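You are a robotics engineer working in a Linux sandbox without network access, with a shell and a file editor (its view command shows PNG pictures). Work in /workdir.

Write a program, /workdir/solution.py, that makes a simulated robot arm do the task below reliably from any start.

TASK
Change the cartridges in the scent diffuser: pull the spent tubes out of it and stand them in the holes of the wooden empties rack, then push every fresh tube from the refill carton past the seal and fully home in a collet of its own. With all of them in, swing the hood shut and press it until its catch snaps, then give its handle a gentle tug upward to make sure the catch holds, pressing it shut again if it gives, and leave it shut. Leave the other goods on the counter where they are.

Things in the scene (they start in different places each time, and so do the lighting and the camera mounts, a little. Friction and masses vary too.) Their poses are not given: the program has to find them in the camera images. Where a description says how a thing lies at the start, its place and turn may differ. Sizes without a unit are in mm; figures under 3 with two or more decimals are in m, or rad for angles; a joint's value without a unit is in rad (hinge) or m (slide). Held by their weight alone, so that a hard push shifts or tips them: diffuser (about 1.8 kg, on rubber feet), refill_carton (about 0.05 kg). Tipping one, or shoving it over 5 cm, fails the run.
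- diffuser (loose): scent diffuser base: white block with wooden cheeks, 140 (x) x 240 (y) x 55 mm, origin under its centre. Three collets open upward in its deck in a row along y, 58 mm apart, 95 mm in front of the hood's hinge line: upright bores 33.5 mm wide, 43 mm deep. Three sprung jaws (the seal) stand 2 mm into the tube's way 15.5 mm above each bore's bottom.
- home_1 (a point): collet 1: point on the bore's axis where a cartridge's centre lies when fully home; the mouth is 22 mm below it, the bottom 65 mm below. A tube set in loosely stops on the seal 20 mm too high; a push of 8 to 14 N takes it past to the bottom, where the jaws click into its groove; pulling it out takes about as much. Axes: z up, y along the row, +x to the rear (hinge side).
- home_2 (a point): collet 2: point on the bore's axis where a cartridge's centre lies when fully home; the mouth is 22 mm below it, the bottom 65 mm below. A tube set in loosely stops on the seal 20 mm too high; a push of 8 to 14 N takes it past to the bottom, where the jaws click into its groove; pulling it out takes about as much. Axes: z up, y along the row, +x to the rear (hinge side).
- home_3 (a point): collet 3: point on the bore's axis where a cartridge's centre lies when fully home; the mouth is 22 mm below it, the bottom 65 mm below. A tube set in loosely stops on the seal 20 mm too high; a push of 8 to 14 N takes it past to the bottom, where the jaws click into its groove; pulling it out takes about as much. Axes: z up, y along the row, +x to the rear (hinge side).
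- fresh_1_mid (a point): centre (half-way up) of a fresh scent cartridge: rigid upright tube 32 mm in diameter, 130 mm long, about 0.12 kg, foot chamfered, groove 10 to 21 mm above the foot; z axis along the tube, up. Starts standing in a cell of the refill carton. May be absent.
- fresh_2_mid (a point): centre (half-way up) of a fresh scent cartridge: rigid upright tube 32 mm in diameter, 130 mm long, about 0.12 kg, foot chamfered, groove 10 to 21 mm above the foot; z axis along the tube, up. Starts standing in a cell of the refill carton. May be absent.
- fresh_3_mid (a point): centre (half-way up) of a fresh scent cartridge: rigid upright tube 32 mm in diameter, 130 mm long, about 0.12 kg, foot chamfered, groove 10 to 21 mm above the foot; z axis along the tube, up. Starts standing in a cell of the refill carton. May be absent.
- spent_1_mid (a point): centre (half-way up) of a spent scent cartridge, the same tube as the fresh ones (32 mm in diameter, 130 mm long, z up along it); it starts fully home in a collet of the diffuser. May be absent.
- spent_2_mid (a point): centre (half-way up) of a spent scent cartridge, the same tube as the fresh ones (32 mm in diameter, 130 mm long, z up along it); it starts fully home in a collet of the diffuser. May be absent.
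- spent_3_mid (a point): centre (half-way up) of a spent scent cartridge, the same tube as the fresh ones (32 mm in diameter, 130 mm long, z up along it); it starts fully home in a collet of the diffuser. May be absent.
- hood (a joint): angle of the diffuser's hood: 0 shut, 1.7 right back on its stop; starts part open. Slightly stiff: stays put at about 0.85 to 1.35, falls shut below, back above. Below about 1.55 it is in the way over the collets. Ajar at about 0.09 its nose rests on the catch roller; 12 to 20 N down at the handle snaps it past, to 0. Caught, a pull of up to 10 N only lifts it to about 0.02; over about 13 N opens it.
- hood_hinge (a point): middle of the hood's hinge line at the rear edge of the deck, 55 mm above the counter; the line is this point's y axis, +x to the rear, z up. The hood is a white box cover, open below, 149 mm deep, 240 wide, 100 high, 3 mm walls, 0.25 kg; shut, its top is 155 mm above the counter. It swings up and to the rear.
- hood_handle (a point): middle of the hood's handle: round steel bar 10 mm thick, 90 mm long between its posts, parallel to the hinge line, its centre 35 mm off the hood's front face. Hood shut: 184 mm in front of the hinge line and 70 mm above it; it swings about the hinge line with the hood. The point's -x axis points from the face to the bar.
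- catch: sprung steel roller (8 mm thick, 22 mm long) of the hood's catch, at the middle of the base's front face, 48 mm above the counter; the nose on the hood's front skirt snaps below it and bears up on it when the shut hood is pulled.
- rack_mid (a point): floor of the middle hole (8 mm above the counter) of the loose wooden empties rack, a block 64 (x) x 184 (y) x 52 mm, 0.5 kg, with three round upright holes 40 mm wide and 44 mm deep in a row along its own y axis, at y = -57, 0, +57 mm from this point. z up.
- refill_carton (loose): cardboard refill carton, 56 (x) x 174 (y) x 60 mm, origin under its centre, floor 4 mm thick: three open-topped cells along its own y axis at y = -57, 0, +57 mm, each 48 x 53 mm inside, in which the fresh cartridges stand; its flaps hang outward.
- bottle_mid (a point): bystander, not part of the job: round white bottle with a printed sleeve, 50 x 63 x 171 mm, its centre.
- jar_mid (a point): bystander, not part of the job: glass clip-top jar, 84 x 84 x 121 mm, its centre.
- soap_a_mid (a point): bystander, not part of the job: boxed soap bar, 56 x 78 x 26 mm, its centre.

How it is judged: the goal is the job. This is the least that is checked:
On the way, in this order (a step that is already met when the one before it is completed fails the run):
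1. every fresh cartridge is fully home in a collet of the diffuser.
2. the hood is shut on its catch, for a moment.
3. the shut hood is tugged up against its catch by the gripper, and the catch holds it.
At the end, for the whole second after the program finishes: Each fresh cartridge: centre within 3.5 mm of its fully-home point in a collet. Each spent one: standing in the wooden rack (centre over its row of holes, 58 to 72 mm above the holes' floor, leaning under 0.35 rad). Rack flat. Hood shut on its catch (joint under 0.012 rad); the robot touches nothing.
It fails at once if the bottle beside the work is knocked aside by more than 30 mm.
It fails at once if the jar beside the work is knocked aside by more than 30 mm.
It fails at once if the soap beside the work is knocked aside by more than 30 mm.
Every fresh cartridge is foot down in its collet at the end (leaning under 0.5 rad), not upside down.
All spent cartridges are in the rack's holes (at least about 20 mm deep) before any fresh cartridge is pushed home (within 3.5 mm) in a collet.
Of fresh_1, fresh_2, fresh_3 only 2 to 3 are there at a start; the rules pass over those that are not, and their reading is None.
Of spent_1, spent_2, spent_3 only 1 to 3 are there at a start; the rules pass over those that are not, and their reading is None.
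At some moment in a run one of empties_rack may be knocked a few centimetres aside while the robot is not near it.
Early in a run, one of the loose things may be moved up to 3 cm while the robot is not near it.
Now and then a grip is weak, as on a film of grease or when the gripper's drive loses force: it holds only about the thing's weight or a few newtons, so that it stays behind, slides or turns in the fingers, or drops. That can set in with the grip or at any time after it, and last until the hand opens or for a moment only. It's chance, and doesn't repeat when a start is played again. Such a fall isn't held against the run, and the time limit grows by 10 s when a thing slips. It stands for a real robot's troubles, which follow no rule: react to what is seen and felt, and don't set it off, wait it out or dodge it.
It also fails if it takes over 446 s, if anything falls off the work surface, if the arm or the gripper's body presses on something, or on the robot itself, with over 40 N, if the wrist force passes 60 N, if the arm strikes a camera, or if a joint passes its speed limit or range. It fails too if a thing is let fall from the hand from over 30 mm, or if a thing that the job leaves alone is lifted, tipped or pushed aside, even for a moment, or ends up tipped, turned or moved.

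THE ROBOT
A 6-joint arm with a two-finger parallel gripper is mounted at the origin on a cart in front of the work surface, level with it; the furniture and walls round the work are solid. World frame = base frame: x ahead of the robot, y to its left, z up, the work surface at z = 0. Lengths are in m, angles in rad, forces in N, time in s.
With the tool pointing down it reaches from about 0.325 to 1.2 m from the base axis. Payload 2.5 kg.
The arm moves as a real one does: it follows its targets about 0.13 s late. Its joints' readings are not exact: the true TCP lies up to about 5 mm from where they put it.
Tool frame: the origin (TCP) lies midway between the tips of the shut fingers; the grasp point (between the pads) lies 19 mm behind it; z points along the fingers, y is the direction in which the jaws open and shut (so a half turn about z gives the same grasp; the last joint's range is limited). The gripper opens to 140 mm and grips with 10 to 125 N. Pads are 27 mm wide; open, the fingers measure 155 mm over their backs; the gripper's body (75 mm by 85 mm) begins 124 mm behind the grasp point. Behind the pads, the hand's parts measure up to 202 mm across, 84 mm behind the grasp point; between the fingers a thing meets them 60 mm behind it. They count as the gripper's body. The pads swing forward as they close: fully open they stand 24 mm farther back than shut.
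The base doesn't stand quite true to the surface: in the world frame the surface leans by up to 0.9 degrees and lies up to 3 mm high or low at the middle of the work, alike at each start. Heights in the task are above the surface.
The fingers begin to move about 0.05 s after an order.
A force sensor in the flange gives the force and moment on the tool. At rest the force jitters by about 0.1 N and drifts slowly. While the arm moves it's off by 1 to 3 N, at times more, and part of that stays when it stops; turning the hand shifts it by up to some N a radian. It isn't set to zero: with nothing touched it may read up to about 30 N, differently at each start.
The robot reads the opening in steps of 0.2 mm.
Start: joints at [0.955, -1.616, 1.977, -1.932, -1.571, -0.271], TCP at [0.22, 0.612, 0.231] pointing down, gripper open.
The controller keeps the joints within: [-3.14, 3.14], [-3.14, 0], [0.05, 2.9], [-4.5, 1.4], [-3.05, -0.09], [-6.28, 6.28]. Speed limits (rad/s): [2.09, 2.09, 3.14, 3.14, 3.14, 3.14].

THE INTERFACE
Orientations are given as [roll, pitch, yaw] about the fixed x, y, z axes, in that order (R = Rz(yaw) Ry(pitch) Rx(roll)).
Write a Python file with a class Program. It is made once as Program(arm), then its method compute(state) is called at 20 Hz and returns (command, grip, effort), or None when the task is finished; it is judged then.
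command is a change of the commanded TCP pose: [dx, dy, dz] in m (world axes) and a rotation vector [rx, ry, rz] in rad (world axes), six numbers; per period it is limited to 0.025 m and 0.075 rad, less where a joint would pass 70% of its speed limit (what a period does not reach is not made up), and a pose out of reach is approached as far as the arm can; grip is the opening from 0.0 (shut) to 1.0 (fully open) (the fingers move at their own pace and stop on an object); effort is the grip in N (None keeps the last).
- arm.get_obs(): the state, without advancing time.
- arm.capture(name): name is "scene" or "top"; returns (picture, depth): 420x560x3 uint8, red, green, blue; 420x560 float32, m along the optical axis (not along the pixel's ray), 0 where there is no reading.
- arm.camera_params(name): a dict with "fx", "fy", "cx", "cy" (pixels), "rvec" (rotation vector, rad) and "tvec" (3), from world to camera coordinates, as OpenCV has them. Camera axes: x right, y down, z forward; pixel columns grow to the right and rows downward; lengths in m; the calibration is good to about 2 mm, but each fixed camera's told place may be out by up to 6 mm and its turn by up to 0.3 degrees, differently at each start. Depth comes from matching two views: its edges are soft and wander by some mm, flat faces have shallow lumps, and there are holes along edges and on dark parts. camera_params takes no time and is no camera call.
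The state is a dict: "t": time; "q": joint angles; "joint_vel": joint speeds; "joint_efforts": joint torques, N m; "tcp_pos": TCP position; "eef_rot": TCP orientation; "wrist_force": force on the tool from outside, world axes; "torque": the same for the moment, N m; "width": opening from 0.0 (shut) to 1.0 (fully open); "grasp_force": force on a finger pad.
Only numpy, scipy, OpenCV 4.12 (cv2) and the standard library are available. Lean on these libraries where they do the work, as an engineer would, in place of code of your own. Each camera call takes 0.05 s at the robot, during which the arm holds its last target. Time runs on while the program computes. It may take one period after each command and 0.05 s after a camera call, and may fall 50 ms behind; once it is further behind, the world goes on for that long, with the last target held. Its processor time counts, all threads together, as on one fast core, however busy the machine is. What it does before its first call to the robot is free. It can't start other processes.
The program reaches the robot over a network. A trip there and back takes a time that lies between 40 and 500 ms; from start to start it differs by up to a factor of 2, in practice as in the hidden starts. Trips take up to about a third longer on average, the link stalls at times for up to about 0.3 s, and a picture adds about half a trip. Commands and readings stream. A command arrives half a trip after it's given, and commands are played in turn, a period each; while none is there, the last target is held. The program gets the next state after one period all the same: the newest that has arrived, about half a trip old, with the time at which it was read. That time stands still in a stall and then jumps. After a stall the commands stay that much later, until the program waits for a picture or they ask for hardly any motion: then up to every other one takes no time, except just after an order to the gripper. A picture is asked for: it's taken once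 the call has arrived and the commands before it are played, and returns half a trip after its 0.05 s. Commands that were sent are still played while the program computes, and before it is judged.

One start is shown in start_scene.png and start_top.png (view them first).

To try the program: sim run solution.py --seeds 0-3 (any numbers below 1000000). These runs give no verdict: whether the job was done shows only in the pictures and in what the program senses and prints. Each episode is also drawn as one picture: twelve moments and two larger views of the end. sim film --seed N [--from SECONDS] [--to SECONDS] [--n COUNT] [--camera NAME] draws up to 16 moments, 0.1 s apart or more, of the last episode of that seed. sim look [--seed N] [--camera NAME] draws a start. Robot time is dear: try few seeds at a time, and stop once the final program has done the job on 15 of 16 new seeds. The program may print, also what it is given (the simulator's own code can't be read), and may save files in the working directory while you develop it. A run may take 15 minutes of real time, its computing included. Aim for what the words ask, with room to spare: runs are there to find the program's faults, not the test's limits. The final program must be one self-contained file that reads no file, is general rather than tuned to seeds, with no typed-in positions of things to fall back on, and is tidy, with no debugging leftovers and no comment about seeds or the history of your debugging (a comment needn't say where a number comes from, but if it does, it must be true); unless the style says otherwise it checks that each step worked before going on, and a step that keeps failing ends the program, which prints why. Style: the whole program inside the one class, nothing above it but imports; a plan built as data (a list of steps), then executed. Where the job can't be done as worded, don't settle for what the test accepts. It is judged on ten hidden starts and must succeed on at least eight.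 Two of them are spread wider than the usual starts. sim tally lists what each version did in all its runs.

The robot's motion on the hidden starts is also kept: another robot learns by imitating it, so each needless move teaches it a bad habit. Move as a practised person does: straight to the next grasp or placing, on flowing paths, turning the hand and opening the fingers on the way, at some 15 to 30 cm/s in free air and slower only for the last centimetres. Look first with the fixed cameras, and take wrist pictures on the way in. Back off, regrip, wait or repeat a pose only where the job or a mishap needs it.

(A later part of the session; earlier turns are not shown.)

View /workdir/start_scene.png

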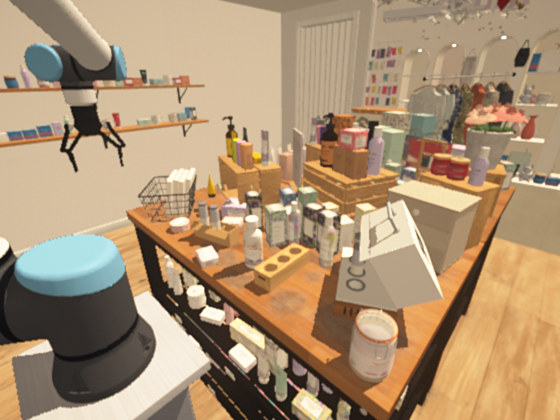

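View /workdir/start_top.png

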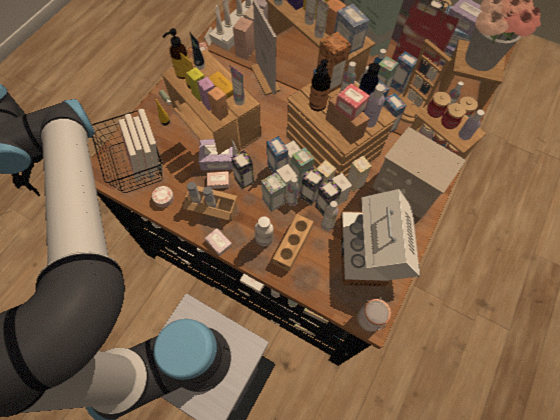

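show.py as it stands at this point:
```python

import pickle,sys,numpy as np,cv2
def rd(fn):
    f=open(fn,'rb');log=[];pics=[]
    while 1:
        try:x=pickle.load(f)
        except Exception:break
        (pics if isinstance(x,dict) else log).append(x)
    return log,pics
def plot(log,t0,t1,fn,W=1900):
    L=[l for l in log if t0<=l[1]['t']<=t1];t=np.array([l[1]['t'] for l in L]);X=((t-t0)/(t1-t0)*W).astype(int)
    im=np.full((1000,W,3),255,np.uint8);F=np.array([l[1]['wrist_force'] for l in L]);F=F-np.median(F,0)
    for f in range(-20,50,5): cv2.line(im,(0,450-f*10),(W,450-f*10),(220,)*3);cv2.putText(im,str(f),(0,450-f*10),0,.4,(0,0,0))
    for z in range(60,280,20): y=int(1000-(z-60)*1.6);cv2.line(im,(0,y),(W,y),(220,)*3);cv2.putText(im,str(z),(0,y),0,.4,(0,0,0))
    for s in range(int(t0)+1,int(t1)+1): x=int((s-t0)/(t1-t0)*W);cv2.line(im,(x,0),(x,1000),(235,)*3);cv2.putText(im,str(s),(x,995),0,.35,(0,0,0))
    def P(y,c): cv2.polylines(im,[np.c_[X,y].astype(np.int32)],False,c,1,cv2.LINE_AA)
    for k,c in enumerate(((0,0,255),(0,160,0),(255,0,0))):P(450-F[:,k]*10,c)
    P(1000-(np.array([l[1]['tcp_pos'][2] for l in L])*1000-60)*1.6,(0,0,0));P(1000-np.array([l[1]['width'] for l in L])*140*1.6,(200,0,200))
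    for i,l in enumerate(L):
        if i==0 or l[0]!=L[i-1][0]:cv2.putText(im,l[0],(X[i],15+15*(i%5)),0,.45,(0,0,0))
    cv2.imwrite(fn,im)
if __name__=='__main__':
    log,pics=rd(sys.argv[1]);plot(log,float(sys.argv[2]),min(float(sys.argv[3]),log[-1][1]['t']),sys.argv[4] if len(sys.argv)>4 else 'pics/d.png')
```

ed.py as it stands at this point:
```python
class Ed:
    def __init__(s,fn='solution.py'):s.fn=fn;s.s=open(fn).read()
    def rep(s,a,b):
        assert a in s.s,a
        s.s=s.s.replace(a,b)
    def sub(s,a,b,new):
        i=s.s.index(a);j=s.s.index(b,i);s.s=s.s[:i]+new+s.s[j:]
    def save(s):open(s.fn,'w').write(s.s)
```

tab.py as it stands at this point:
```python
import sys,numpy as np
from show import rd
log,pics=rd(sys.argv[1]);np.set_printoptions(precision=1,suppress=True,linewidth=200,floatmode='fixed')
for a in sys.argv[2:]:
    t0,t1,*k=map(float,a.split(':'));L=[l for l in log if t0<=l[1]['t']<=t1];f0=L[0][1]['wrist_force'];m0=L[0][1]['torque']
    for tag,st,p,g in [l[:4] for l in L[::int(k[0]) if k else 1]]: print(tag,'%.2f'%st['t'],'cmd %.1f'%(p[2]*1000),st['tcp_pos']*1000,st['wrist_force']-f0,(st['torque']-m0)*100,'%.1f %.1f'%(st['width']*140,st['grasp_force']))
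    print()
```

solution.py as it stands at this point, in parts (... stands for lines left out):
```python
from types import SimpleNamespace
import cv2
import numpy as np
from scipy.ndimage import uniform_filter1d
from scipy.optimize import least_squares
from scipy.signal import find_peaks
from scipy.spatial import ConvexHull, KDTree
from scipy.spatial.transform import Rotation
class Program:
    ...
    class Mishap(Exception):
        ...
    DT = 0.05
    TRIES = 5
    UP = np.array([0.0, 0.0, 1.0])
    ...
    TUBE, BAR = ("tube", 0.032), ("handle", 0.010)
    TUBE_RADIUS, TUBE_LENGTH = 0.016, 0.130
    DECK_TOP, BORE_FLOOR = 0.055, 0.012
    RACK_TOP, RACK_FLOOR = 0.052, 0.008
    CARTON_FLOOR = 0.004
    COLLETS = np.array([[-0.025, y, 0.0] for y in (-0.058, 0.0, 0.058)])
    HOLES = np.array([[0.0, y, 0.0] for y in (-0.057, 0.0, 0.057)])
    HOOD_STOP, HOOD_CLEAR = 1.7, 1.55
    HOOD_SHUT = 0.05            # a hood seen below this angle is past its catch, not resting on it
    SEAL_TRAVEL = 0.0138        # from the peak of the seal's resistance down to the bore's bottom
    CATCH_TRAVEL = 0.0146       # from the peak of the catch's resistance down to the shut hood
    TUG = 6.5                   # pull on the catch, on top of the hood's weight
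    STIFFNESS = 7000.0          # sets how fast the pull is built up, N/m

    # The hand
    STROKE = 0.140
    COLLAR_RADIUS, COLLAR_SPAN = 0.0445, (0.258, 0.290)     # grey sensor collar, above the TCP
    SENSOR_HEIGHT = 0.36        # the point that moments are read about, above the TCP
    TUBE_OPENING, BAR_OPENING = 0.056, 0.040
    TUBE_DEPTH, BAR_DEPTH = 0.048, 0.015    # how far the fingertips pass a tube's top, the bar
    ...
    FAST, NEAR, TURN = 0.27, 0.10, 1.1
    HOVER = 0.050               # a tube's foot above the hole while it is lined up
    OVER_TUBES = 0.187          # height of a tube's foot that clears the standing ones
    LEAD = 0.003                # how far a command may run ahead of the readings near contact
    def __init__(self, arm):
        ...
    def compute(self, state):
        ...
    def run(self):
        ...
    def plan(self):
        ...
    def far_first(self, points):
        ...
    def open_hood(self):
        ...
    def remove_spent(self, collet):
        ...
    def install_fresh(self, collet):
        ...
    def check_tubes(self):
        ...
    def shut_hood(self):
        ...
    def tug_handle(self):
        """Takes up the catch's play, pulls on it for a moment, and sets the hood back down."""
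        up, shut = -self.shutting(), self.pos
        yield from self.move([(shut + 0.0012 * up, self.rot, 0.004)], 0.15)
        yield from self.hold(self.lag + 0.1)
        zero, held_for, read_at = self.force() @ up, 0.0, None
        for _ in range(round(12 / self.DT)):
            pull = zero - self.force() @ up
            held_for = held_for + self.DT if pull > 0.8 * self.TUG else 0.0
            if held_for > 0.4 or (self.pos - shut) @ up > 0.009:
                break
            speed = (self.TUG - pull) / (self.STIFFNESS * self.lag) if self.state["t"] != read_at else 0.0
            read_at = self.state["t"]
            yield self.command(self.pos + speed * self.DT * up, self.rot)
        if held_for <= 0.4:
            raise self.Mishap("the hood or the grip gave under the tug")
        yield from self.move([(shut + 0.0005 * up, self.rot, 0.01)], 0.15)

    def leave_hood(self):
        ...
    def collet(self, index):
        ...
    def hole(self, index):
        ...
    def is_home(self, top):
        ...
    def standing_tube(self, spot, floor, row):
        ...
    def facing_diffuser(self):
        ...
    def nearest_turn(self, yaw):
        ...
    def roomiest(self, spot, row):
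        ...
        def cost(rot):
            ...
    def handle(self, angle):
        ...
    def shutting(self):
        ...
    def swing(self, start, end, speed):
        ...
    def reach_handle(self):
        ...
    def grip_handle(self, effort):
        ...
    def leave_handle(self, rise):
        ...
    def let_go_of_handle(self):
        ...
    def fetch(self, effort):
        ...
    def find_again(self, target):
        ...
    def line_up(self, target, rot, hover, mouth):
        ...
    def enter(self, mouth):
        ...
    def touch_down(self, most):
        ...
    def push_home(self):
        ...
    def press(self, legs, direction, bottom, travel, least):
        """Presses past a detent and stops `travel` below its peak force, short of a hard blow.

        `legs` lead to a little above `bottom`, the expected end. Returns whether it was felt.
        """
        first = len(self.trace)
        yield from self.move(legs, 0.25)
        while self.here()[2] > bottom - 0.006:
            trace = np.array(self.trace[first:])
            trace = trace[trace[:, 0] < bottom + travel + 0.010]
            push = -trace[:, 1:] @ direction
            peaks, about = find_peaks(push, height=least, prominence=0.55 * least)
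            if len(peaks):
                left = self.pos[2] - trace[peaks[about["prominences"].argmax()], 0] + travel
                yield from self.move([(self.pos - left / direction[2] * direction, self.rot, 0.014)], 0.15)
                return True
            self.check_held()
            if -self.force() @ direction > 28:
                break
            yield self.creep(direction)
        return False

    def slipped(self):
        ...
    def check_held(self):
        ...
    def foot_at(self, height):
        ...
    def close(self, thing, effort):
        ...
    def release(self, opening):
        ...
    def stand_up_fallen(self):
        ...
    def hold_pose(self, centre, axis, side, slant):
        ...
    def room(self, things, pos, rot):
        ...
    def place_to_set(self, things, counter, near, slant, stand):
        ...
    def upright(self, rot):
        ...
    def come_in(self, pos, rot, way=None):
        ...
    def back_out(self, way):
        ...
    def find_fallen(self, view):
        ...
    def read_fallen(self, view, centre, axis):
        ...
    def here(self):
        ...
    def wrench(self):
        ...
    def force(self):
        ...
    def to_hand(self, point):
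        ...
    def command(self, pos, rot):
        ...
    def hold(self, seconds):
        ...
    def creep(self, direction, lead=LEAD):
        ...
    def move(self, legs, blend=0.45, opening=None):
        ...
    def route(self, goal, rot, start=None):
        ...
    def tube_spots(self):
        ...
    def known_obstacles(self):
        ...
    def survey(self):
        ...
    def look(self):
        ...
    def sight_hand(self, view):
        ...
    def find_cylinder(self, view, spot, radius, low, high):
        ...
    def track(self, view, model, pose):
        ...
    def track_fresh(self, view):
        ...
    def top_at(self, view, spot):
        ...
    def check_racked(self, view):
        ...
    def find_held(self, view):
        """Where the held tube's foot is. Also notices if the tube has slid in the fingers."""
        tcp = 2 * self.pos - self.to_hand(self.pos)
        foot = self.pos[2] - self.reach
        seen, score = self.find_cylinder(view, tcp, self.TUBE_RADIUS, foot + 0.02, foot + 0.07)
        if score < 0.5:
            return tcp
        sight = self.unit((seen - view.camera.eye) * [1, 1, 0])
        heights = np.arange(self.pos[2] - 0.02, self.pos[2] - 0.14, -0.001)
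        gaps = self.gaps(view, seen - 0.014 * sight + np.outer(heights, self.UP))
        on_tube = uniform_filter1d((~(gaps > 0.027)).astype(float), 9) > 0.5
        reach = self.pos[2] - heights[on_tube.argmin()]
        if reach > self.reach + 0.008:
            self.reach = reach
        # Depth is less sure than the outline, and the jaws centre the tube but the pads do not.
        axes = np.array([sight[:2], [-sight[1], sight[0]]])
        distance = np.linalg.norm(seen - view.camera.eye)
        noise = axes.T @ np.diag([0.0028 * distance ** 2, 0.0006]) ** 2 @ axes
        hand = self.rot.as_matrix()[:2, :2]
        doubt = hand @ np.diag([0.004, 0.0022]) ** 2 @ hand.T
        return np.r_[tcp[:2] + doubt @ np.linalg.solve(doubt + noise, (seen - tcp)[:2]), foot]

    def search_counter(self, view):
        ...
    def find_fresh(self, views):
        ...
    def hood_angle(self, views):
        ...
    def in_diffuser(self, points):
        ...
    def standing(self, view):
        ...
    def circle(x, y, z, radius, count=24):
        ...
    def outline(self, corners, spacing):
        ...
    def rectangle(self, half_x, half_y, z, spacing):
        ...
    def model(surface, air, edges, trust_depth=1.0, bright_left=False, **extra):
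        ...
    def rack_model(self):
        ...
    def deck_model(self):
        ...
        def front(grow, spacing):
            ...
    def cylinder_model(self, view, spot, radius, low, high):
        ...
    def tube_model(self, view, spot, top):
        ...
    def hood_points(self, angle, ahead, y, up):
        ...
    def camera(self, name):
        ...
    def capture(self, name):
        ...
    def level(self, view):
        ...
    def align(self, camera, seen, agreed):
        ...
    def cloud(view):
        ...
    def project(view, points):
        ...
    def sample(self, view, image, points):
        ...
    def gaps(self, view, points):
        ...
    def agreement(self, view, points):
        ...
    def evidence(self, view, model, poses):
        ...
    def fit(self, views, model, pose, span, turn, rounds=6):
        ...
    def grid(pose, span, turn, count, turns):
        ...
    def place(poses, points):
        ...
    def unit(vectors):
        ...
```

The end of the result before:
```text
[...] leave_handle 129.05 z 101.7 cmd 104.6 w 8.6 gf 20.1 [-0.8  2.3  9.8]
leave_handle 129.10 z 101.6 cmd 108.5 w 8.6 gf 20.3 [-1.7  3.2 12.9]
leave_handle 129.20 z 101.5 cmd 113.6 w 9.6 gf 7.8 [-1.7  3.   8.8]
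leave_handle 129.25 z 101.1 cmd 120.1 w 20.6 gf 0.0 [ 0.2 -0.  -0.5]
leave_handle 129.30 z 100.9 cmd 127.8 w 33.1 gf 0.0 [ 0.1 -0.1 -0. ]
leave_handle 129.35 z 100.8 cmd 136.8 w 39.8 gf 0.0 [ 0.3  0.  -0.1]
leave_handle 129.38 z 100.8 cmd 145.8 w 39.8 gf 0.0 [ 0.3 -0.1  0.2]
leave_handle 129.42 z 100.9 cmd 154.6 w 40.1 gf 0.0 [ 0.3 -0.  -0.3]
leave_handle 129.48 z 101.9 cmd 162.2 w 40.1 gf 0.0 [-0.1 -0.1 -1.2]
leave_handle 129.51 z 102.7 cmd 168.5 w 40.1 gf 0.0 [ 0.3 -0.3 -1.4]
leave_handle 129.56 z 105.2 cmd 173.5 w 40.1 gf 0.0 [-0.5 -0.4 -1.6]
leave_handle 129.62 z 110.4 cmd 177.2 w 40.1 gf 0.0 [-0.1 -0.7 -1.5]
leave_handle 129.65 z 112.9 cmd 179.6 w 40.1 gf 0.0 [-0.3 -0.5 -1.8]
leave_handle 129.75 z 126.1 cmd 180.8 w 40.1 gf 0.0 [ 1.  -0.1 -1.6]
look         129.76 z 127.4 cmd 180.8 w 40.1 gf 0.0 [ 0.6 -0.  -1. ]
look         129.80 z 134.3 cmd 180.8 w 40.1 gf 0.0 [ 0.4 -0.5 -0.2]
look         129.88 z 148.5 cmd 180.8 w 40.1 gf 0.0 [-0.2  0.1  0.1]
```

```bash
cd /workdir && python3 - <<'E'
import glob,numpy as np
from show import rd
np.set_printoptions(precision=1,suppress=True,linewidth=200)
for fn in sorted(glob.glob('data/run_*.pkl')):
    log,pics=rd(fn)
    idx=[i for i,l in enumerate(log) if l[0]=='tug_handle']
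    if not idx: continue
    t0=log[idx[0]][1]['t']
    P=[p for p in pics if p['st']['t']<t0]
    tare=np.array(P[-1]['st']['wrist_force'])
    A=np.array([log[i][2] for i in idx]);up=A[A[:,2].argmax()]-A[0];up/=np.linalg.norm(up)
    F=np.array([-(log[i][1]['wrist_force']-tare)@up for i in idx])
    T=np.array([l[1]['t'] for l in log]);g=np.diff(T)
    print(fn,'zero %.1f max %.1f min %.1f'%(F[min(22,len(F)-1)],F.max(),F.min()),'n',len(F))
E
```

```text
data/run_1597.pkl zero 0.8 max 8.3 min -2.0 n 80
data/run_1840.pkl zero 0.8 max 8.8 min -1.4 n 84
data/run_3008.pkl zero 0.6 max 8.1 min -0.6 n 77
data/run_3137.pkl zero 0.5 max 8.7 min -0.9 n 92
data/run_3207.pkl zero 0.3 max 7.8 min -1.4 n 83
data/run_3706.pkl zero 0.4 max 8.5 min -1.0 n 79
data/run_4260.pkl zero 0.3 max 8.6 min -0.6 n 74
data/run_5327.pkl zero 0.7 max 8.3 min -0.7 n 83
data/run_6106.pkl zero 0.9 max 8.9 min -1.0 n 76
data/run_6423.pkl zero 0.4 max 7.9 min -1.1 n 79
data/run_6830.pkl zero 0.8 max 9.1 min -0.9 n 92
data/run_7018.pkl zero 1.1 max 8.6 min -0.4 n 88
data/run_7415.pkl zero 0.5 max 7.9 min -0.8 n 76
data/run_8377.pkl zero 1.0 max 8.8 min -0.9 n 81
data/run_9088.pkl zero -5.3 max 1.2 min -15.8 n 48
data/run_9583.pkl zero 0.7 max 8.0 min -1.3 n 88
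```

```bash
cd /workdir && cat > e11.py <<'E'
from ed import Ed
e=Ed()
e.sub("        zero, held_for, read_at = self.force() @ up, 0.0, None","        yield from self.move([(shut + 0.0005 * up","""        # The reading is now the hood's weight, unless the hood still bears on the deck or the catch.
        weight = np.clip(-self.force() @ up, 0.5, 2.0)
        began = slack_at = read_at = self.state["t"]
        while read_at - slack_at < 0.45:
            now, pull = self.state["t"], -self.force() @ up - weight
            self.check_held()
            if now - began > 12 or (self.pos - shut) @ up > 0.010:
                raise self.Mishap("the hood or the grip gave under the tug")
            speed = (self.TUG - pull) / (self.STIFFNESS * self.lag) if now > read_at else 0.0
            read_at, slack_at = now, now if pull < 0.8 * self.TUG else slack_at
            yield self.command(self.pos + speed * self.DT * up, self.rot)
""")
e.rep("""            trace = trace[trace[:, 0] < bottom + travel + 0.010]
""","""            is_new = np.diff(trace[:, 0], prepend=0) != 0
            trace = trace[is_new & (trace[:, 0] < bottom + travel + 0.010)]
""")
e.rep("""                left = self.pos[2] - trace[peaks[about["prominences"].argmax()], 0] + travel
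""","""                # A stall of the link may have hidden the true peak in the gap before this reading.
                peak = peaks[about["prominences"].argmax()]
                left = self.pos[2] - trace[peak - 1:peak + 1, 0].mean() + travel
""")
e.rep("SEAL_TRAVEL = 0.0138 ","SEAL_TRAVEL = 0.0141 ")
e.rep("CATCH_TRAVEL = 0.0146 ","CATCH_TRAVEL = 0.0149 ")
e.save()
E
python3 e11.py; sed -n 196,218p solution.py; python3 - <<'E'
# distribution of gaps between readings, and seal force profile
import glob,numpy as np
from show import rd
np.set_printoptions(precision=2,suppress=True,linewidth=200)
G=[];D=[]
for fn in sorted(glob.glob('data/run_*.pkl')):
    log,pics=rd(fn)
    for a,b in zip(log[:-1],log[1:]):
        if a[0]==b[0]=='press':
            G.append(b[1]['t']-a[1]['t'])
            if G[-1]>0: D.append(b[1]['tcp_pos'][2]==a[1]['tcp_pos'][2])
G=np.array(G);print(len(G),[(x,int((G>x).sum())) for x in(.1,.15,.2,.25,.3,.35,.4)],np.mean(D))
E
```

```text
            raise self.Mishap("the catch was not felt to snap")

    def tug_handle(self):
        """Takes up the catch's play, pulls on it for a moment, and sets the hood back down."""
        up, shut = -self.shutting(), self.pos
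        yield from self.move([(shut + 0.0012 * up, self.rot, 0.004)], 0.15)
        yield from self.hold(self.lag + 0.1)
        # The reading is now the hood's weight, unless the hood still bears on the deck or the catch.
        weight = np.clip(-self.force() @ up, 0.5, 2.0)
        began = slack_at = read_at = self.state["t"]
        while read_at - slack_at < 0.45:
            now, pull = self.state["t"], -self.force() @ up - weight
            self.check_held()
            if now - began > 12 or (self.pos - shut) @ up > 0.010:
                raise self.Mishap("the hood or the grip gave under the tug")
            speed = (self.TUG - pull) / (self.STIFFNESS * self.lag) if now > read_at else 0.0
            read_at, slack_at = now, now if pull < 0.8 * self.TUG else slack_at
            yield self.command(self.pos + speed * self.DT * up, self.rot)
        yield from self.move([(shut + 0.0005 * up, self.rot, 0.01)], 0.15)

    def leave_hood(self):
        yield from self.leave_handle(0.08)
        yield from self.look()
2576 [(0.1, 37), (0.15, 9), (0.2, 6), (0.25, 0), (0.3, 0), (0.35, 0), (0.4, 0)] 0.0
```

```bash
cd /workdir && cat > hoodrig.py <<'E'
import sys; sys.path.insert(0,'/workdir')
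import numpy as np, dev
class Program(dev.Program):
    n=0;lost=False
    def shut_hood(s):
        if not s.lost:
            s.lost=True
            yield from s.grip_handle(15.)
            a,s.hood=s.hood,0.
            yield from s.move(s.swing(a,.35,.18))
            s.opening=.04
            yield from s.hold(1.);s.opening=0.
            yield from s.hold(1.5)
            s.check_held()
        yield from super().shut_hood()
    def tug_handle(s):
        s.n+=1;s.TUG=22. if s.n==1 else 6.5
        if s.n==2: raise s.Mishap('rigged abort')
        yield from super().tug_handle()
E
sim run hoodrig.py --seeds 24 2>&1 | tail -50
```

```text
seed 24: ran (121.82 s, 3.14 s of it while the program computed)
  peaks (forces smoothed over 0.04 s; joint_speed as a share of its limit): {'wrist_N': 24.19, 'joint_speed': 0.43}
  printed:
    /workdir/data/run_9593.pkl
    7.5 look hood 1.22 hand [ 2.3 -6.2] d [0. 0. 0.] r [0. 0. 0.] [141, 142, 141]
    11.4 look hood 1.70 hand [ 2.  -5.6] d [0. 0. 0.] r [0. 0. 0.] [141, 143, 142]
    17.4 look hood 1.70 hand [ 2.3 -5.8] d [0. 0. 0.] r [0. 0. 0.] [None, 143, 142]
       held [ 1.1 -0.2] reach 82>82
       enter 2.0s peak 0.9 [0.4 0.5 0.9] moved [0. 0.]
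    27.7 look hood 1.70 hand [ 1.6 -5.3] d [0. 0. 0.] r [0. 0. 0.] [None, None, 141]
       held [ 0.9 -1.2] reach 82>101
       enter 2.0s peak 0.6 [0.2 0.2 0.2] moved [0. 0.]
    45.1 look hood 1.69 hand [ 2.7 -6.5] d [0. 0. 0.] r [-23.7   7.  -14.7] [None, None, None]
       held [-1.   2.5] reach 82>82
       enter 2.1s peak 0.5 [-0.6  0.3  0.4] moved [0. 0.]
    58.0 look hood 1.70 hand [ 2.2 -6.1] d [0. 0. 0.] r [0. 0. 0.] [None, None, None]
       held [-0.8  0.3] reach 82>82
       enter 2.1s peak 0.8 [-0.4 -0.3  0.6] moved [0. 0.]
       press 2.2s peak 6.6 at 13.8, end 0.2 [-0.2  0.6  2. ]
    72.0 look hood 1.70 hand [ 2.6 -6.3] d [0. 0. 0.] r [0. 0. 0.] [None, 139, None]
       CARTON [2.7 9.7 0. ]
       held [1.2 1.5] reach 82>82
       enter 2.1s peak 2.0 [-0.3  0.9  3. ] moved [0. 0.]
       press 2.2s peak 8.2 at 14.2, end 0.4 [-0.6  4.   2.7]
    86.8 look hood 1.70 hand [ 2.5 -6. ] d [0. 0. 0.] r [0. 0. 0.] [None, None, None]
       held [-3.4 -1. ] reach 82>82
       enter 2.1s peak 3.4 [-0.8  2.   5.2] moved [0. 0.]
       press 2.3s peak 8.5 at 14.3, end 0.5 [-1.9  4.2  3.3]
    94.5 look hood 1.70 hand [ 2.4 -5.8] d [0. 0. 0.] r [0. 0. 0.] [142, 143, 140]
    101.7 look hood 0.11 hand [ 2.5 -5.9] d [0. 0. 0.] r [0. 0. 0.] [166, 167, 164]
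    103.0 look hood 0.10 hand [ 3.6 -6.5] d [0. 0. 0.] r [0. 0. 0.] [165, 166, 165]
       press 1.5s peak 16.4 at 17.3, end 2.6 [ 3.  -2.7 -8.7]
    108.5 s, tug_handle: the hood or the grip gave under the tug
    110.2 look hood 0.03 hand [ 3.2 -5.8] d [0. 0. 0.] r [0. 0. 0.] [155, 155, 155]
    111.3 s, tug_handle: rigged abort
    112.9 look hood 0.02 hand [ 2.7 -5.3] d [0. 0. 0.] r [0. 0. 0.] [156, 157, 155]
       tug 4.4s lag 0.51 [ 0.1 -1.   1.2  1.3  1.2  1.3  1.7  1.6  1.5  1.9  3.4  5.8  7.6  8.4  8.4] rise 4.0
    120.3 look hood 0.02 hand [ 3.1 -6.2] d [0. 0. 0.] r [0. 0. 0.] [155, 157, 155]
    done: cartridges changed, hood shut, catch tested
seed 24 drawn, picture: /workdir/pics/film_65_24.png
1 run
```

```bash
cd /workdir && python3 tab.py data/run_9593.pkl 23:40:8 | cut -c1-130; python3 tab.py data/run_7018.pkl 44:54:8 | cut -c1-130
```

```text
fetch 23.02 cmd 180.0 [ 474.0 -103.9  179.8] [0.0 0.0 0.0] [0.0 0.0 0.0] 55.9 0.0
fetch 23.39 cmd 140.3 [ 497.6 -200.1  180.1] [ 0.0 -0.6 -0.5] [1.5 1.2 0.6] 55.9 0.0
fetch 23.82 cmd 95.7 [ 521.3 -296.8  164.6] [1.4 0.1 0.2] [-10.3  -1.0  -1.3] 55.9 0.0
close 24.22 cmd 81.8 [ 524.6 -311.2  115.0] [ 1.2 -0.5 -0.7] [1.9 1.8 0.3] 55.9 0.0
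line_up 24.61 cmd 82.0 [ 524.5 -310.8   85.2] [ 1.3  0.1 -0.1] [2.3 1.6 0.1] 55.9 0.0
line_up 25.02 cmd 107.7 [ 524.6 -310.9   81.9] [0.3 1.8 3.2] [70.4 46.1  0.9] 31.4 14.9
line_up 25.43 cmd 204.5 [ 524.1 -310.6   90.8] [ 1.3 -0.5 -5.1] [-3.7 -9.3  2.2] 31.4 14.6
line_up 25.82 cmd 261.5 [ 524.9 -312.0  166.3] [ 0.6  0.2 -2.5] [ 1.5 -2.3  0.9] 31.4 14.8
line_up 26.19 cmd 261.4 [ 521.4 -295.1  247.0] [ 0.3 -2.1 -0.4] [-15.1  -3.5   1.3] 31.4 14.7
line_up 26.62 cmd 260.8 [ 499.5 -195.2  261.7] [ 0.2  0.3 -0.9] [ 0.1 -1.2  4.4] 31.4 14.7
line_up 27.02 cmd 260.6 [476.3 -89.7 261.0] [-0.6 -1.0 -1.9] [ 0.8 -2.1  2.3] 31.4 14.8
line_up 28.04 cmd 238.3 [458.2  -9.9 260.5] [ 0.1 -2.7 -1.3] [-2.8 -1.1  4.5] 31.4 14.8
line_up 28.45 cmd 178.7 [457.7  -9.0 249.3] [-0.2 -1.7  0.2] [-3.6 -1.7  3.2] 31.4 14.8
line_up 28.86 cmd 148.5 [456.8  -7.6 195.6] [ 0.1 -2.0 -1.5] [-3.7 -1.5  2.7] 31.4 14.8
enter 29.22 cmd 147.6 [456.4  -7.0 156.1] [-0.3 -1.9 -1.5] [-3.5 -1.7  3.5] 31.4 14.8
enter 29.65 cmd 145.6 [456.4  -6.9 147.5] [ 0.2 -2.1 -1.5] [-2.8 -2.1  3.9] 31.4 14.8
enter 30.06 cmd 143.2 [456.5  -6.9 146.0] [ 0.1 -2.1 -1.7] [-2.3 -2.4  2.3] 31.4 14.8
enter 30.46 cmd 140.8 [456.4  -6.9 143.7] [-0.2 -2.3 -1.2] [-4.2 -1.6  1.7] 31.4 14.8
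enter 30.84 cmd 138.5 [456.4  -6.9 141.5] [ 0.0 -2.2 -1.2] [-3.2 -1.4  2.6] 31.4 14.8
remove_spent 31.25 cmd 128.0 [456.4  -6.8 139.0] [ 0.4 -1.7 -1.6] [-2.8 -2.8  2.1] 31.4 14.8
remove_spent 31.60 cmd 108.6 [456.5  -6.8 135.2] [-0.1 -2.2 -1.0] [-2.6 -1.6  2.7] 31.4 14.8
touch_down 32.02 cmd 105.6 [456.4  -6.6 115.4] [ 0.0 -2.5 -1.1] [-3.8  0.0  3.6] 31.4 14.8
touch_down 32.42 cmd 104.9 [456.3  -6.4 105.6] [-0.1 -2.3 -1.1] [-3.6 -1.7  2.7] 31.4 14.8
touch_down 32.86 cmd 103.7 [456.3  -6.4 105.1] [-0.4 -2.4 -1.2] [-3.8 -1.6  0.8] 31.4 14.8
touch_down 33.25 cmd 102.5 [456.3  -6.4 104.0] [-0.4 -2.3 -1.5] [-3.0 -1.5  1.5] 31.4 14.8
touch_down 33.66 cmd 101.3 [456.3  -6.4 102.7] [-0.1 -2.1 -1.0] [-4.0 -1.9  2.4] 31.4 14.8
touch_down 34.04 cmd 100.2 [456.3  -6.4 101.6] [-0.1 -2.1 -1.1] [-4.7 -1.1  1.6] 31.4 14.8
touch_down 34.44 cmd 99.0 [456.3  -6.4 100.5] [ 0.2 -2.3 -1.3] [-3.5 -1.3  2.7] 31.4 14.8
touch_down 34.85 cmd 97.8 [456.3  -6.4  99.3] [ 0.0 -2.3 -1.1] [-3.4 -1.2  2.7] 31.4 14.8
touch_down 35.24 cmd 96.6 [456.3  -6.4  98.1] [-0.0 -1.8 -0.9] [-4.1 -1.8  2.0] 31.4 14.8
touch_down 35.66 cmd 95.5 [456.3  -6.4  96.9] [ 0.3 -2.2 -1.2] [-4.3 -1.4  3.2] 31.4 14.8
touch_down 36.05 cmd 94.3 [456.3  -6.3  95.7] [ 0.4 -2.2 -1.2] [-3.2 -1.4  3.0] 31.4 14.8
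touch_down 36.46 cmd 93.1 [456.3  -6.3  94.5] [ 0.3 -2.2 -1.4] [-3.8 -1.6  2.6] 31.4 14.8
touch_down 36.85 cmd 91.9 [456.3  -6.3  93.3] [ 0.1 -2.1 -1.8] [-1.8 -2.4  3.1] 31.4 14.8
touch_down 37.25 cmd 90.8 [456.3  -6.3  92.2] [ 0.4 -2.2 -1.8] [-2.2 -1.9  4.1] 31.4 14.8
touch_down 37.66 cmd 89.6 [456.3  -6.3  91.0] [ 0.1 -2.0 -1.6] [-2.4 -1.6  2.6] 31.4 14.8
touch_down 38.03 cmd 88.4 [456.3  -6.3  89.9] [ 0.1 -2.0 -1.2] [-3.5 -1.9  3.6] 31.4 14.8
touch_down 38.44 cmd 87.2 [456.3  -6.3  88.7] [ 0.2 -2.3 -0.9] [-3.9 -2.1  4.6] 31.4 14.8
touch_down 38.86 cmd 87.9 [456.2  -6.2  87.5] [ 0.1 -2.0 -0.7] [-3.6 -0.4  2.3] 31.4 14.8
fetch 39.25 cmd 92.4 [456.2  -6.2  87.2] [-0.0 -1.8 -0.8] [-4.6 -0.8  3.2] 31.4 14.8
fetch 39.64 cmd 158.1 [456.2  -6.2  88.4] [ 0.3 -2.0 -0.8] [-3.9 -2.1  3.6] 55.9 0.0

enter 44.02 cmd 156.4 [467.0 120.1 176.8] [0.0 0.0 0.0] [0.0 0.0 0.0] 31.4 14.9
enter 44.42 cmd 155.5 [467.0 120.4 156.7] [-0.8  0.8  0.2] [ 0.1  2.2 -0.8] 31.4 14.9
enter 44.83 cmd 153.3 [467.0 120.4 156.1] [-0.9  0.8  0.6] [ 0.2  1.0 -1.7] 31.4 14.9
enter 45.21 cmd 151.4 [467.0 120.4 154.2] [-0.7  1.0  0.9] [ 0.5  1.4 -0.3] 31.4 14.9
enter 45.59 cmd 149.3 [467.0 120.4 152.3] [-0.6  1.1  0.5] [1.2 1.6 0.4] 31.4 14.9
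enter 45.99 cmd 147.2 [467.0 120.4 150.2] [-0.4  1.0  0.2] [0.7 0.0 0.1] 31.4 14.9
remove_spent 46.42 cmd 136.8 [467.0 120.4 148.0] [-1.0  1.1  0.3] [ 0.6  0.5 -1.4] 31.4 14.9
remove_spent 46.81 cmd 117.3 [467.1 120.5 144.3] [-1.1  0.9  0.6] [ 1.3  1.8 -1.5] 31.4 14.9
touch_down 47.18 cmd 114.4 [467.0 120.7 127.1] [-0.9  0.8  0.6] [-0.6  1.9 -0.5] 31.4 14.9
touch_down 47.62 cmd 114.0 [466.9 120.8 114.4] [-0.8  0.9  0.8] [-0.5  1.5 -0.5] 31.4 14.9
touch_down 48.02 cmd 112.8 [467.0 120.8 114.2] [-1.0  1.0  1.1] [-1.5  1.1 -0.9] 31.4 14.9
touch_down 48.41 cmd 111.8 [466.9 120.8 113.2] [-1.3  0.8  0.6] [-0.2  1.4 -1.7] 31.4 14.9
touch_down 48.80 cmd 110.7 [467.0 120.8 112.2] [-1.1  0.8  0.4] [-0.3  1.4 -2.4] 31.4 14.9
touch_down 49.21 cmd 109.6 [467.0 120.8 111.1] [-1.0  0.8  0.5] [ 0.4  2.8 -1.4] 31.4 14.9
touch_down 49.62 cmd 108.5 [467.0 120.8 110.0] [-0.2  1.2  0.5] [0.5 1.5 0.8] 31.4 14.9
touch_down 50.01 cmd 107.4 [466.9 120.8 108.9] [-0.7  1.4  0.5] [ 0.3  1.1 -0.9] 31.4 14.9
touch_down 50.40 cmd 106.4 [466.9 120.9 107.9] [-0.5  1.4  0.2] [ 1.0  1.0 -1.5] 31.4 14.9
touch_down 50.77 cmd 105.5 [466.9 120.9 107.0] [-0.7  1.1  0.3] [1.3 2.1 0.2] 31.4 14.9
touch_down 51.22 cmd 104.4 [466.9 120.9 105.7] [-0.4  0.8  0.6] [0.8 0.9 0.1] 31.4 14.9
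touch_down 51.62 cmd 103.3 [466.9 120.9 104.7] [-0.4  1.2  0.8] [-1.1  0.7  0.4] 31.4 14.9
touch_down 51.99 cmd 102.2 [467.0 120.9 103.7] [-0.6  1.3  0.6] [ 0.0  1.7 -0.3] 31.4 14.9
touch_down 52.42 cmd 101.1 [466.9 120.9 102.5] [-0.6  1.0  0.6] [0.6 1.2 0.2] 31.4 14.9
touch_down 52.81 cmd 100.0 [466.9 120.9 101.5] [-0.9  1.0  0.3] [-0.2 -0.0 -0.4] 31.4 14.9
touch_down 53.19 cmd 98.9 [466.9 120.9 100.4] [-0.8  1.4  0.1] [ 1.1  0.6 -0.1] 31.4 14.9
touch_down 53.58 cmd 97.8 [466.9 121.0  99.3] [-0.8  1.6 -0.0] [ 2.9  1.9 -1.1] 31.4 14.9
```

```bash
cd /workdir && cat off3.py | head -60; cat off.py | head -40
```

```text
from off import *
from show import rd
import cv2
from scipy.spatial.transform import Rotation
def replay(fn):
    log,pics=rd(fn);d={**pics[0],**pics[1]};d['st']=log[0][1];p=start(d)
    for d in pics[2:]:
        if d['name']!='scene':continue
        p.arm.d=d;p.state=d['st'];p.pos=p.here();p.rot=p.tilt.inv()*Rotation.from_euler('xyz',d['st']['eef_rot'])
        yield p,p.capture('scene')
if __name__=='__main__':
  ims=[]
  for p,v in replay(sys.argv[1]):
    m=p.models[1];q,sc=p.fit([v],m,p.diffuser,.005,.025);st=p.fit([v],m,p.diffuser,.0003,0,1)[1]
    print('%.1f'%p.state['t'],(q-p.diffuser)*1000,round(sc,3),round(st,3),p.evidence(v,m,np.array([q,p.diffuser])).round(3).tolist())
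    f=6;o=np.array([290,225]);im=cv2.resize(v.rgb[225:330,290:385,::-1],None,fx=f,fy=f,interpolation=cv2.INTER_CUBIC)
    for pose,col in((p.diffuser,(0,255,0)),(q,(0,0,255))):
        for u in p.project(v,p.place(pose,m.edges[:,:3]))[0]:cv2.circle(im,tuple(((u-o+.5)*f).astype(int).tolist()),1,col,-1)
    ims.append(im)
  cv2.imwrite('pics/d.png',np.vstack([np.hstack(ims[1:4]),np.hstack(ims[4:7])]))
import pickle,sys,time,numpy as np,importlib
from solution import Program
np.set_printoptions(precision=1,suppress=True,linewidth=200)
class Arm:
    def __init__(s,d):s.d=d
    def capture(s,n):
        x=s.d[n];return x[0] if isinstance(x,list) else x
    def camera_params(s,n):return s.d[n+'_p']
    def get_obs(s):return s.d['st']
def start(d):
    p=Program(Arm(d));p.dbg=1;p.state=d['st'];p.survey();return p
if __name__=='__main__':
  for s in sys.argv[1:]:
    d=pickle.load(open(f'data/s{s}.pkl','rb'));t=time.process_time();p=start(d);t=time.process_time()-t
    v=p.capture('scene');res=[]
    for i,c in enumerate(p.place(p.diffuser,p.COLLETS)):
        h=p.top_at(v,p.collet(i))
        if h:
            q,sc=p.fit([v],p.cylinder_model(v,c,.016,.08,.135),c,.008,0);si=p.unit((c-v.camera.eye)*[1,1,0])
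            res.append((i,round(h*1000),(np.array([(q-c)@np.cross(p.UP,si),(q-c)@si])*1000),round(float(sc),2)))
    print(s,'%.1fs'%t,p.rack*1000,p.diffuser*1000,'%.2f %.2f'%(p.hood,p.hood_angle([v])),[f[:2]*1000 for f in p.fresh],res)
    t=time.process_time();print('    ',(p.track(v,p.models[0],p.rack)-p.rack)*1000,(p.track(v,p.models[0],p.rack+[.03,-.04,.2])-p.rack)*1000,(p.track(v,p.models[1],p.diffuser+[.02,-.02,.1])-p.diffuser)*1000,'%.2f'%(time.process_time()-t),end=' ')
    f=np.array(p.fresh);p.fresh=[x+[.02,.022,0] for x in f];p.track_fresh(v);print(((p.fresh-f)[:,:2]*1000).ravel())
```

```bash
cd /workdir && cat > off7.py <<'E'
from off3 import *
import glob
rows=[];S=[]
for fn in sorted(glob.glob('data/run_*.pkl')):
  try:
    for p,v in replay(fn):
        if not 0.029<p.state['width']*.14<.034: continue
        p.sightings=[];p.sight_hand(v);p.reach=.082
        tcp=2*p.pos-p.to_hand(p.pos);foot=p.pos[2]-.082
        seen,sc=p.find_cylinder(v,tcp,.016,foot+.02,foot+.07)
        sight=p.unit((seen-v.camera.eye)*[1,1,0])
        r=np.arange(.04,.14,.002)
        g=p.gaps(v,seen*[1,1,0]-.014*sight+np.outer(p.pos[2]-r,p.UP))
        s=''.join('.' if np.isnan(x) else '#' if abs(x)<.012 else '<' if x<0 else '+' if x<.027 else ' ' for x in g)
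        p.find_held(v)
        print(fn[9:13],'%5.1f z%3.0f sc%.2f'%(p.state['t'],p.pos[2]*1000,sc),'|'+s[:21]+'|'+s[21:]+'|','%.0f'%(p.reach*1000))
  except Exception as e: print(fn,e)
E
python3 off7.py
```

```text
1597  15.1 z184 sc1.26 |###################++|        ....              ..#| 82
1597  25.9 z187 sc1.24 |#################### |..                      +####| 82
1597  38.8 z187 sc1.17 |#################++  |                        +###<| 82
1840  79.4 z184 sc1.26 |#####################|#....   ..                   | 91
1840  89.9 z184 sc1.29 |###################  |                          ++#| 82
1840 100.1 z184 sc1.35 |#################### |                            +| 82
1840 111.4 z187 sc1.49 |###################+ |                         +##<| 82
1840 125.5 z187 sc1.31 |###################..|                       ++####| 82
2180  17.9 z184 sc1.30 |################++...|...        .....          ##.| 82
2180  29.5 z187 sc1.20 |###################..|                          ++#| 82
2180  48.7 z187 sc1.48 |#################### |                          +##| 82
2180  63.6 z187 sc1.56 |#####################|...                       ..#| 82
2180 121.4 z205 sc0.37 |   ....      +++++  .|...   ..   ...<<...          | 82
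3008  17.4 z184 sc1.23 |#################  ..|                           ++| 82
3008  28.8 z184 sc1.30 |##################...|...      ....        ..     .| 82
3008  39.0 z187 sc1.38 |###################..|                         ++##| 82
3008  54.9 z187 sc1.29 |###################+ |                          +##| 82
3008  65.9 z187 sc1.40 |##################+..|                         +###| 82
3137  17.4 z184 sc1.23 |#################++  |                           ##| 82
3137  28.4 z185 sc1.14 |###################..|..        ..             ++##| 82
3137  40.0 z187 sc1.26 |##################+#.|..                   + ++++..| 82
3137  54.6 z187 sc1.22 |####################.|                        +####| 82
3137  68.9 z187 sc1.31 |###################+ |                         ++##| 82
3207  17.0 z184 sc1.24 |##################...|...     ..                ..#| 82
3207  26.8 z269 sc1.26 |#########.########...|                             | 82
3207  42.3 z269 sc1.25 |###################+.|..                           | 82
3207  54.2 z187 sc1.29 |#####################|+                        ++##| 82
3207  67.6 z187 sc1.18 |#####################|+                       +####| 82
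3207  81.9 z187 sc1.40 |###################..|      .                 ++###| 82
3706  16.1 z184 sc1.32 |###################  |     ..                   ++#| 82
3706  25.7 z184 sc1.24 |####################+|...           .  ++.++#######| 82
3706  28.4 z184 sc1.20 |#################+...|.                          ++| 82
3706  40.5 z187 sc1.31 |#################### |                       #####<| 82
3706  54.1 z187 sc1.15 |####################+|+.                      #####| 82
3706  68.9 z187 sc1.38 |#####################|+                       +###.| 82
4260  16.6 z184 sc1.31 |###################++|...    ..                 ++#| 82
4260  26.6 z184 sc1.18 |####################+|+.....                      +| 93
4260  35.9 z184 sc1.28 |################++...|..                           | 82
4260  47.1 z187 sc1.33 |#####################|##+                     +####| 82
4260  61.2 z187 sc1.37 |#####.##########.##++|                          +##| 82
5327 102.0 z184 sc1.27 |######..##########++.|..                         ..| 82
5327 112.0 z184 sc1.25 |#################.++.|.                           #| 82
5327 123.5 z187 sc1.29 |###################..|                      +######| 82
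5327 137.2 z187 sc1.34 |####################+|                 + +++++++++.| 82
6106  16.4 z184 sc1.18 |################.....|...                 +++++++++| 82
6106  18.7 z184 sc1.16 |#################++..|           ..             ++#| 82
6106  28.4 z187 sc1.32 |###################  |                    ..  ++.<<| 82
6106  39.2 z187 sc1.35 |###################  |                          .##| 82
6106  50.6 z187 sc1.44 |#################++  |                          ++#| 82
6423  16.7 z184 sc1.49 |#################+.. |         ..                ..| 82
6423  26.4 z187 sc1.28 |###################  |                  .      ####| 82
6423  37.0 z187 sc1.37 |####################+|                         ++#<| 82
6423  48.1 z187 sc1.33 |###################..|                           +#| 82
6830  18.5 z184 sc1.19 |##################...|.                     ++++++#| 82
6830  32.1 z184 sc1.34 |##################  .|.          ....           +##| 82
6830  43.5 z187 sc1.44 |#####################|                        +##<<| 82
6830  56.2 z187 sc1.28 |#####################|+                       ++###| 82
6830  68.5 z187 sc1.32 |#####################| +                       ++##| 82
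7018  18.6 z184 sc1.25 |#################### | ..        ..             ++#| 82
7018  30.5 z269 sc1.47 |###################++|....     ..                  | 82
7018  42.6 z269 sc1.45 |###################++|  ......                     | 98
7018  59.9 z187 sc1.29 |###################++|..                       .##<| 82
7018  71.3 z187 sc1.52 |###################..|                        +++##| 82
7415  17.0 z184 sc1.31 |###################..|..      ..  .....        ++##| 82
7415  28.2 z269 sc1.01 |##################...|...                          | 82
7415  56.6 z187 sc1.39 |#####################|##+                       ++#| 82
7415  67.2 z187 sc1.19 |##################   |                           ++| 82
7415  78.4 z187 sc1.23 |#####################|.                        ..##| 82
8377  16.6 z184 sc1.29 |##################...|..                        ++#| 82
8377  27.1 z184 sc1.45 |#################### |                           ..| 82
8377  42.2 z184 sc1.32 |###################+ |                 +++++++++++#| 82
8377  54.1 z187 sc1.28 |#####################|#.                      ++###| 82
8377  67.4 z187 sc1.36 |#################++. |                         ++#<| 82
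8377  82.0 z187 sc1.41 |###################+ |                         +###| 82
9088  18.5 z184 sc1.37 |##################++ |            ..           +++#| 82
9088  90.6 z187 sc1.30 |###################..|                         ++##| 82
9088 101.4 z187 sc1.35 |##################++.|                          ###| 82
9088 112.7 z187 sc1.40 |##################...|                         +###| 82
9583  17.8 z184 sc1.13 |################  ...|..            ..         ####| 82
9583  30.7 z184 sc1.17 |################  ...|                      +++####| 82
9583  32.9 z184 sc1.38 |################++...|.            ..         ++###| 82
9583  45.8 z184 sc1.32 |#################....|.                         ###| 82
9583  56.5 z187 sc1.37 |###################++|....                 ++++###<| 90
9583  69.2 z187 sc1.38 |####################+|                       ++.##<| 82
9583  80.8 z187 sc1.33 |###################++|                         +###| 82
9593  17.4 z184 sc1.36 |###################+.|.       ..                ++#| 82
9593  27.7 z269 sc1.38 |################## ..|..........                   | 101
9593  45.1 z269 sc1.46 |##################...|                             | 82
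9593  58.0 z187 sc1.48 |###################..|..                      ++###| 82
9593  72.0 z187 sc1.50 |#####################|                         +###| 82
9593  86.8 z187 sc1.35 |###################  |                        ++###| 82
```

```bash
cd /workdir && cat > e12.py <<'E'
from ed import Ed
e=Ed()
e.sub("        heights = np.arange(self.pos[2] - 0.02","        # Depth is less sure","""        drops = np.arange(0.04, 0.13, 0.001)
        gaps = self.gaps(view, seen - 0.014 * sight + np.outer(self.pos[2] - drops, self.UP))
        past_foot = np.cumsum(gaps > 0.027) > 4
        reach = drops[(np.abs(gaps) < 0.012) & ~past_foot].max(initial=0) + 0.004    # the rim is blurred
        if reach > self.reach + 0.011:
            self.reach = reach
""")
e.save()
E
python3 e12.py; python3 off7.py | awk '$NF!=82'; sed -n '/def find_held/,/def search_counter/p' solution.py; awk 'length>110' solution.py
```

```text
    def find_held(self, view):
        """Where the held tube's foot is. Also notices if the tube has slid in the fingers."""
        tcp = 2 * self.pos - self.to_hand(self.pos)
        foot = self.pos[2] - self.reach
        seen, score = self.find_cylinder(view, tcp, self.TUBE_RADIUS, foot + 0.02, foot + 0.07)
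        if score < 0.5:
            return tcp
        sight = self.unit((seen - view.camera.eye) * [1, 1, 0])
        drops = np.arange(0.04, 0.13, 0.001)
        gaps = self.gaps(view, seen - 0.014 * sight + np.outer(self.pos[2] - drops, self.UP))
        past_foot = np.cumsum(gaps > 0.027) > 4
        reach = drops[(np.abs(gaps) < 0.012) & ~past_foot].max(initial=0) + 0.004    # the rim is blurred
        if reach > self.reach + 0.011:
            self.reach = reach
        # Depth is less sure than the outline, and the jaws centre the tube but the pads do not.
        axes = np.array([sight[:2], [-sight[1], sight[0]]])
        distance = np.linalg.norm(seen - view.camera.eye)
        noise = axes.T @ np.diag([0.0028 * distance ** 2, 0.0006]) ** 2 @ axes
        hand = self.rot.as_matrix()[:2, :2]
        doubt = hand @ np.diag([0.004, 0.0022]) ** 2 @ hand.T
        return np.r_[tcp[:2] + doubt @ np.linalg.solve(doubt + noise, (seen - tcp)[:2]), foot]

    def search_counter(self, view):
```

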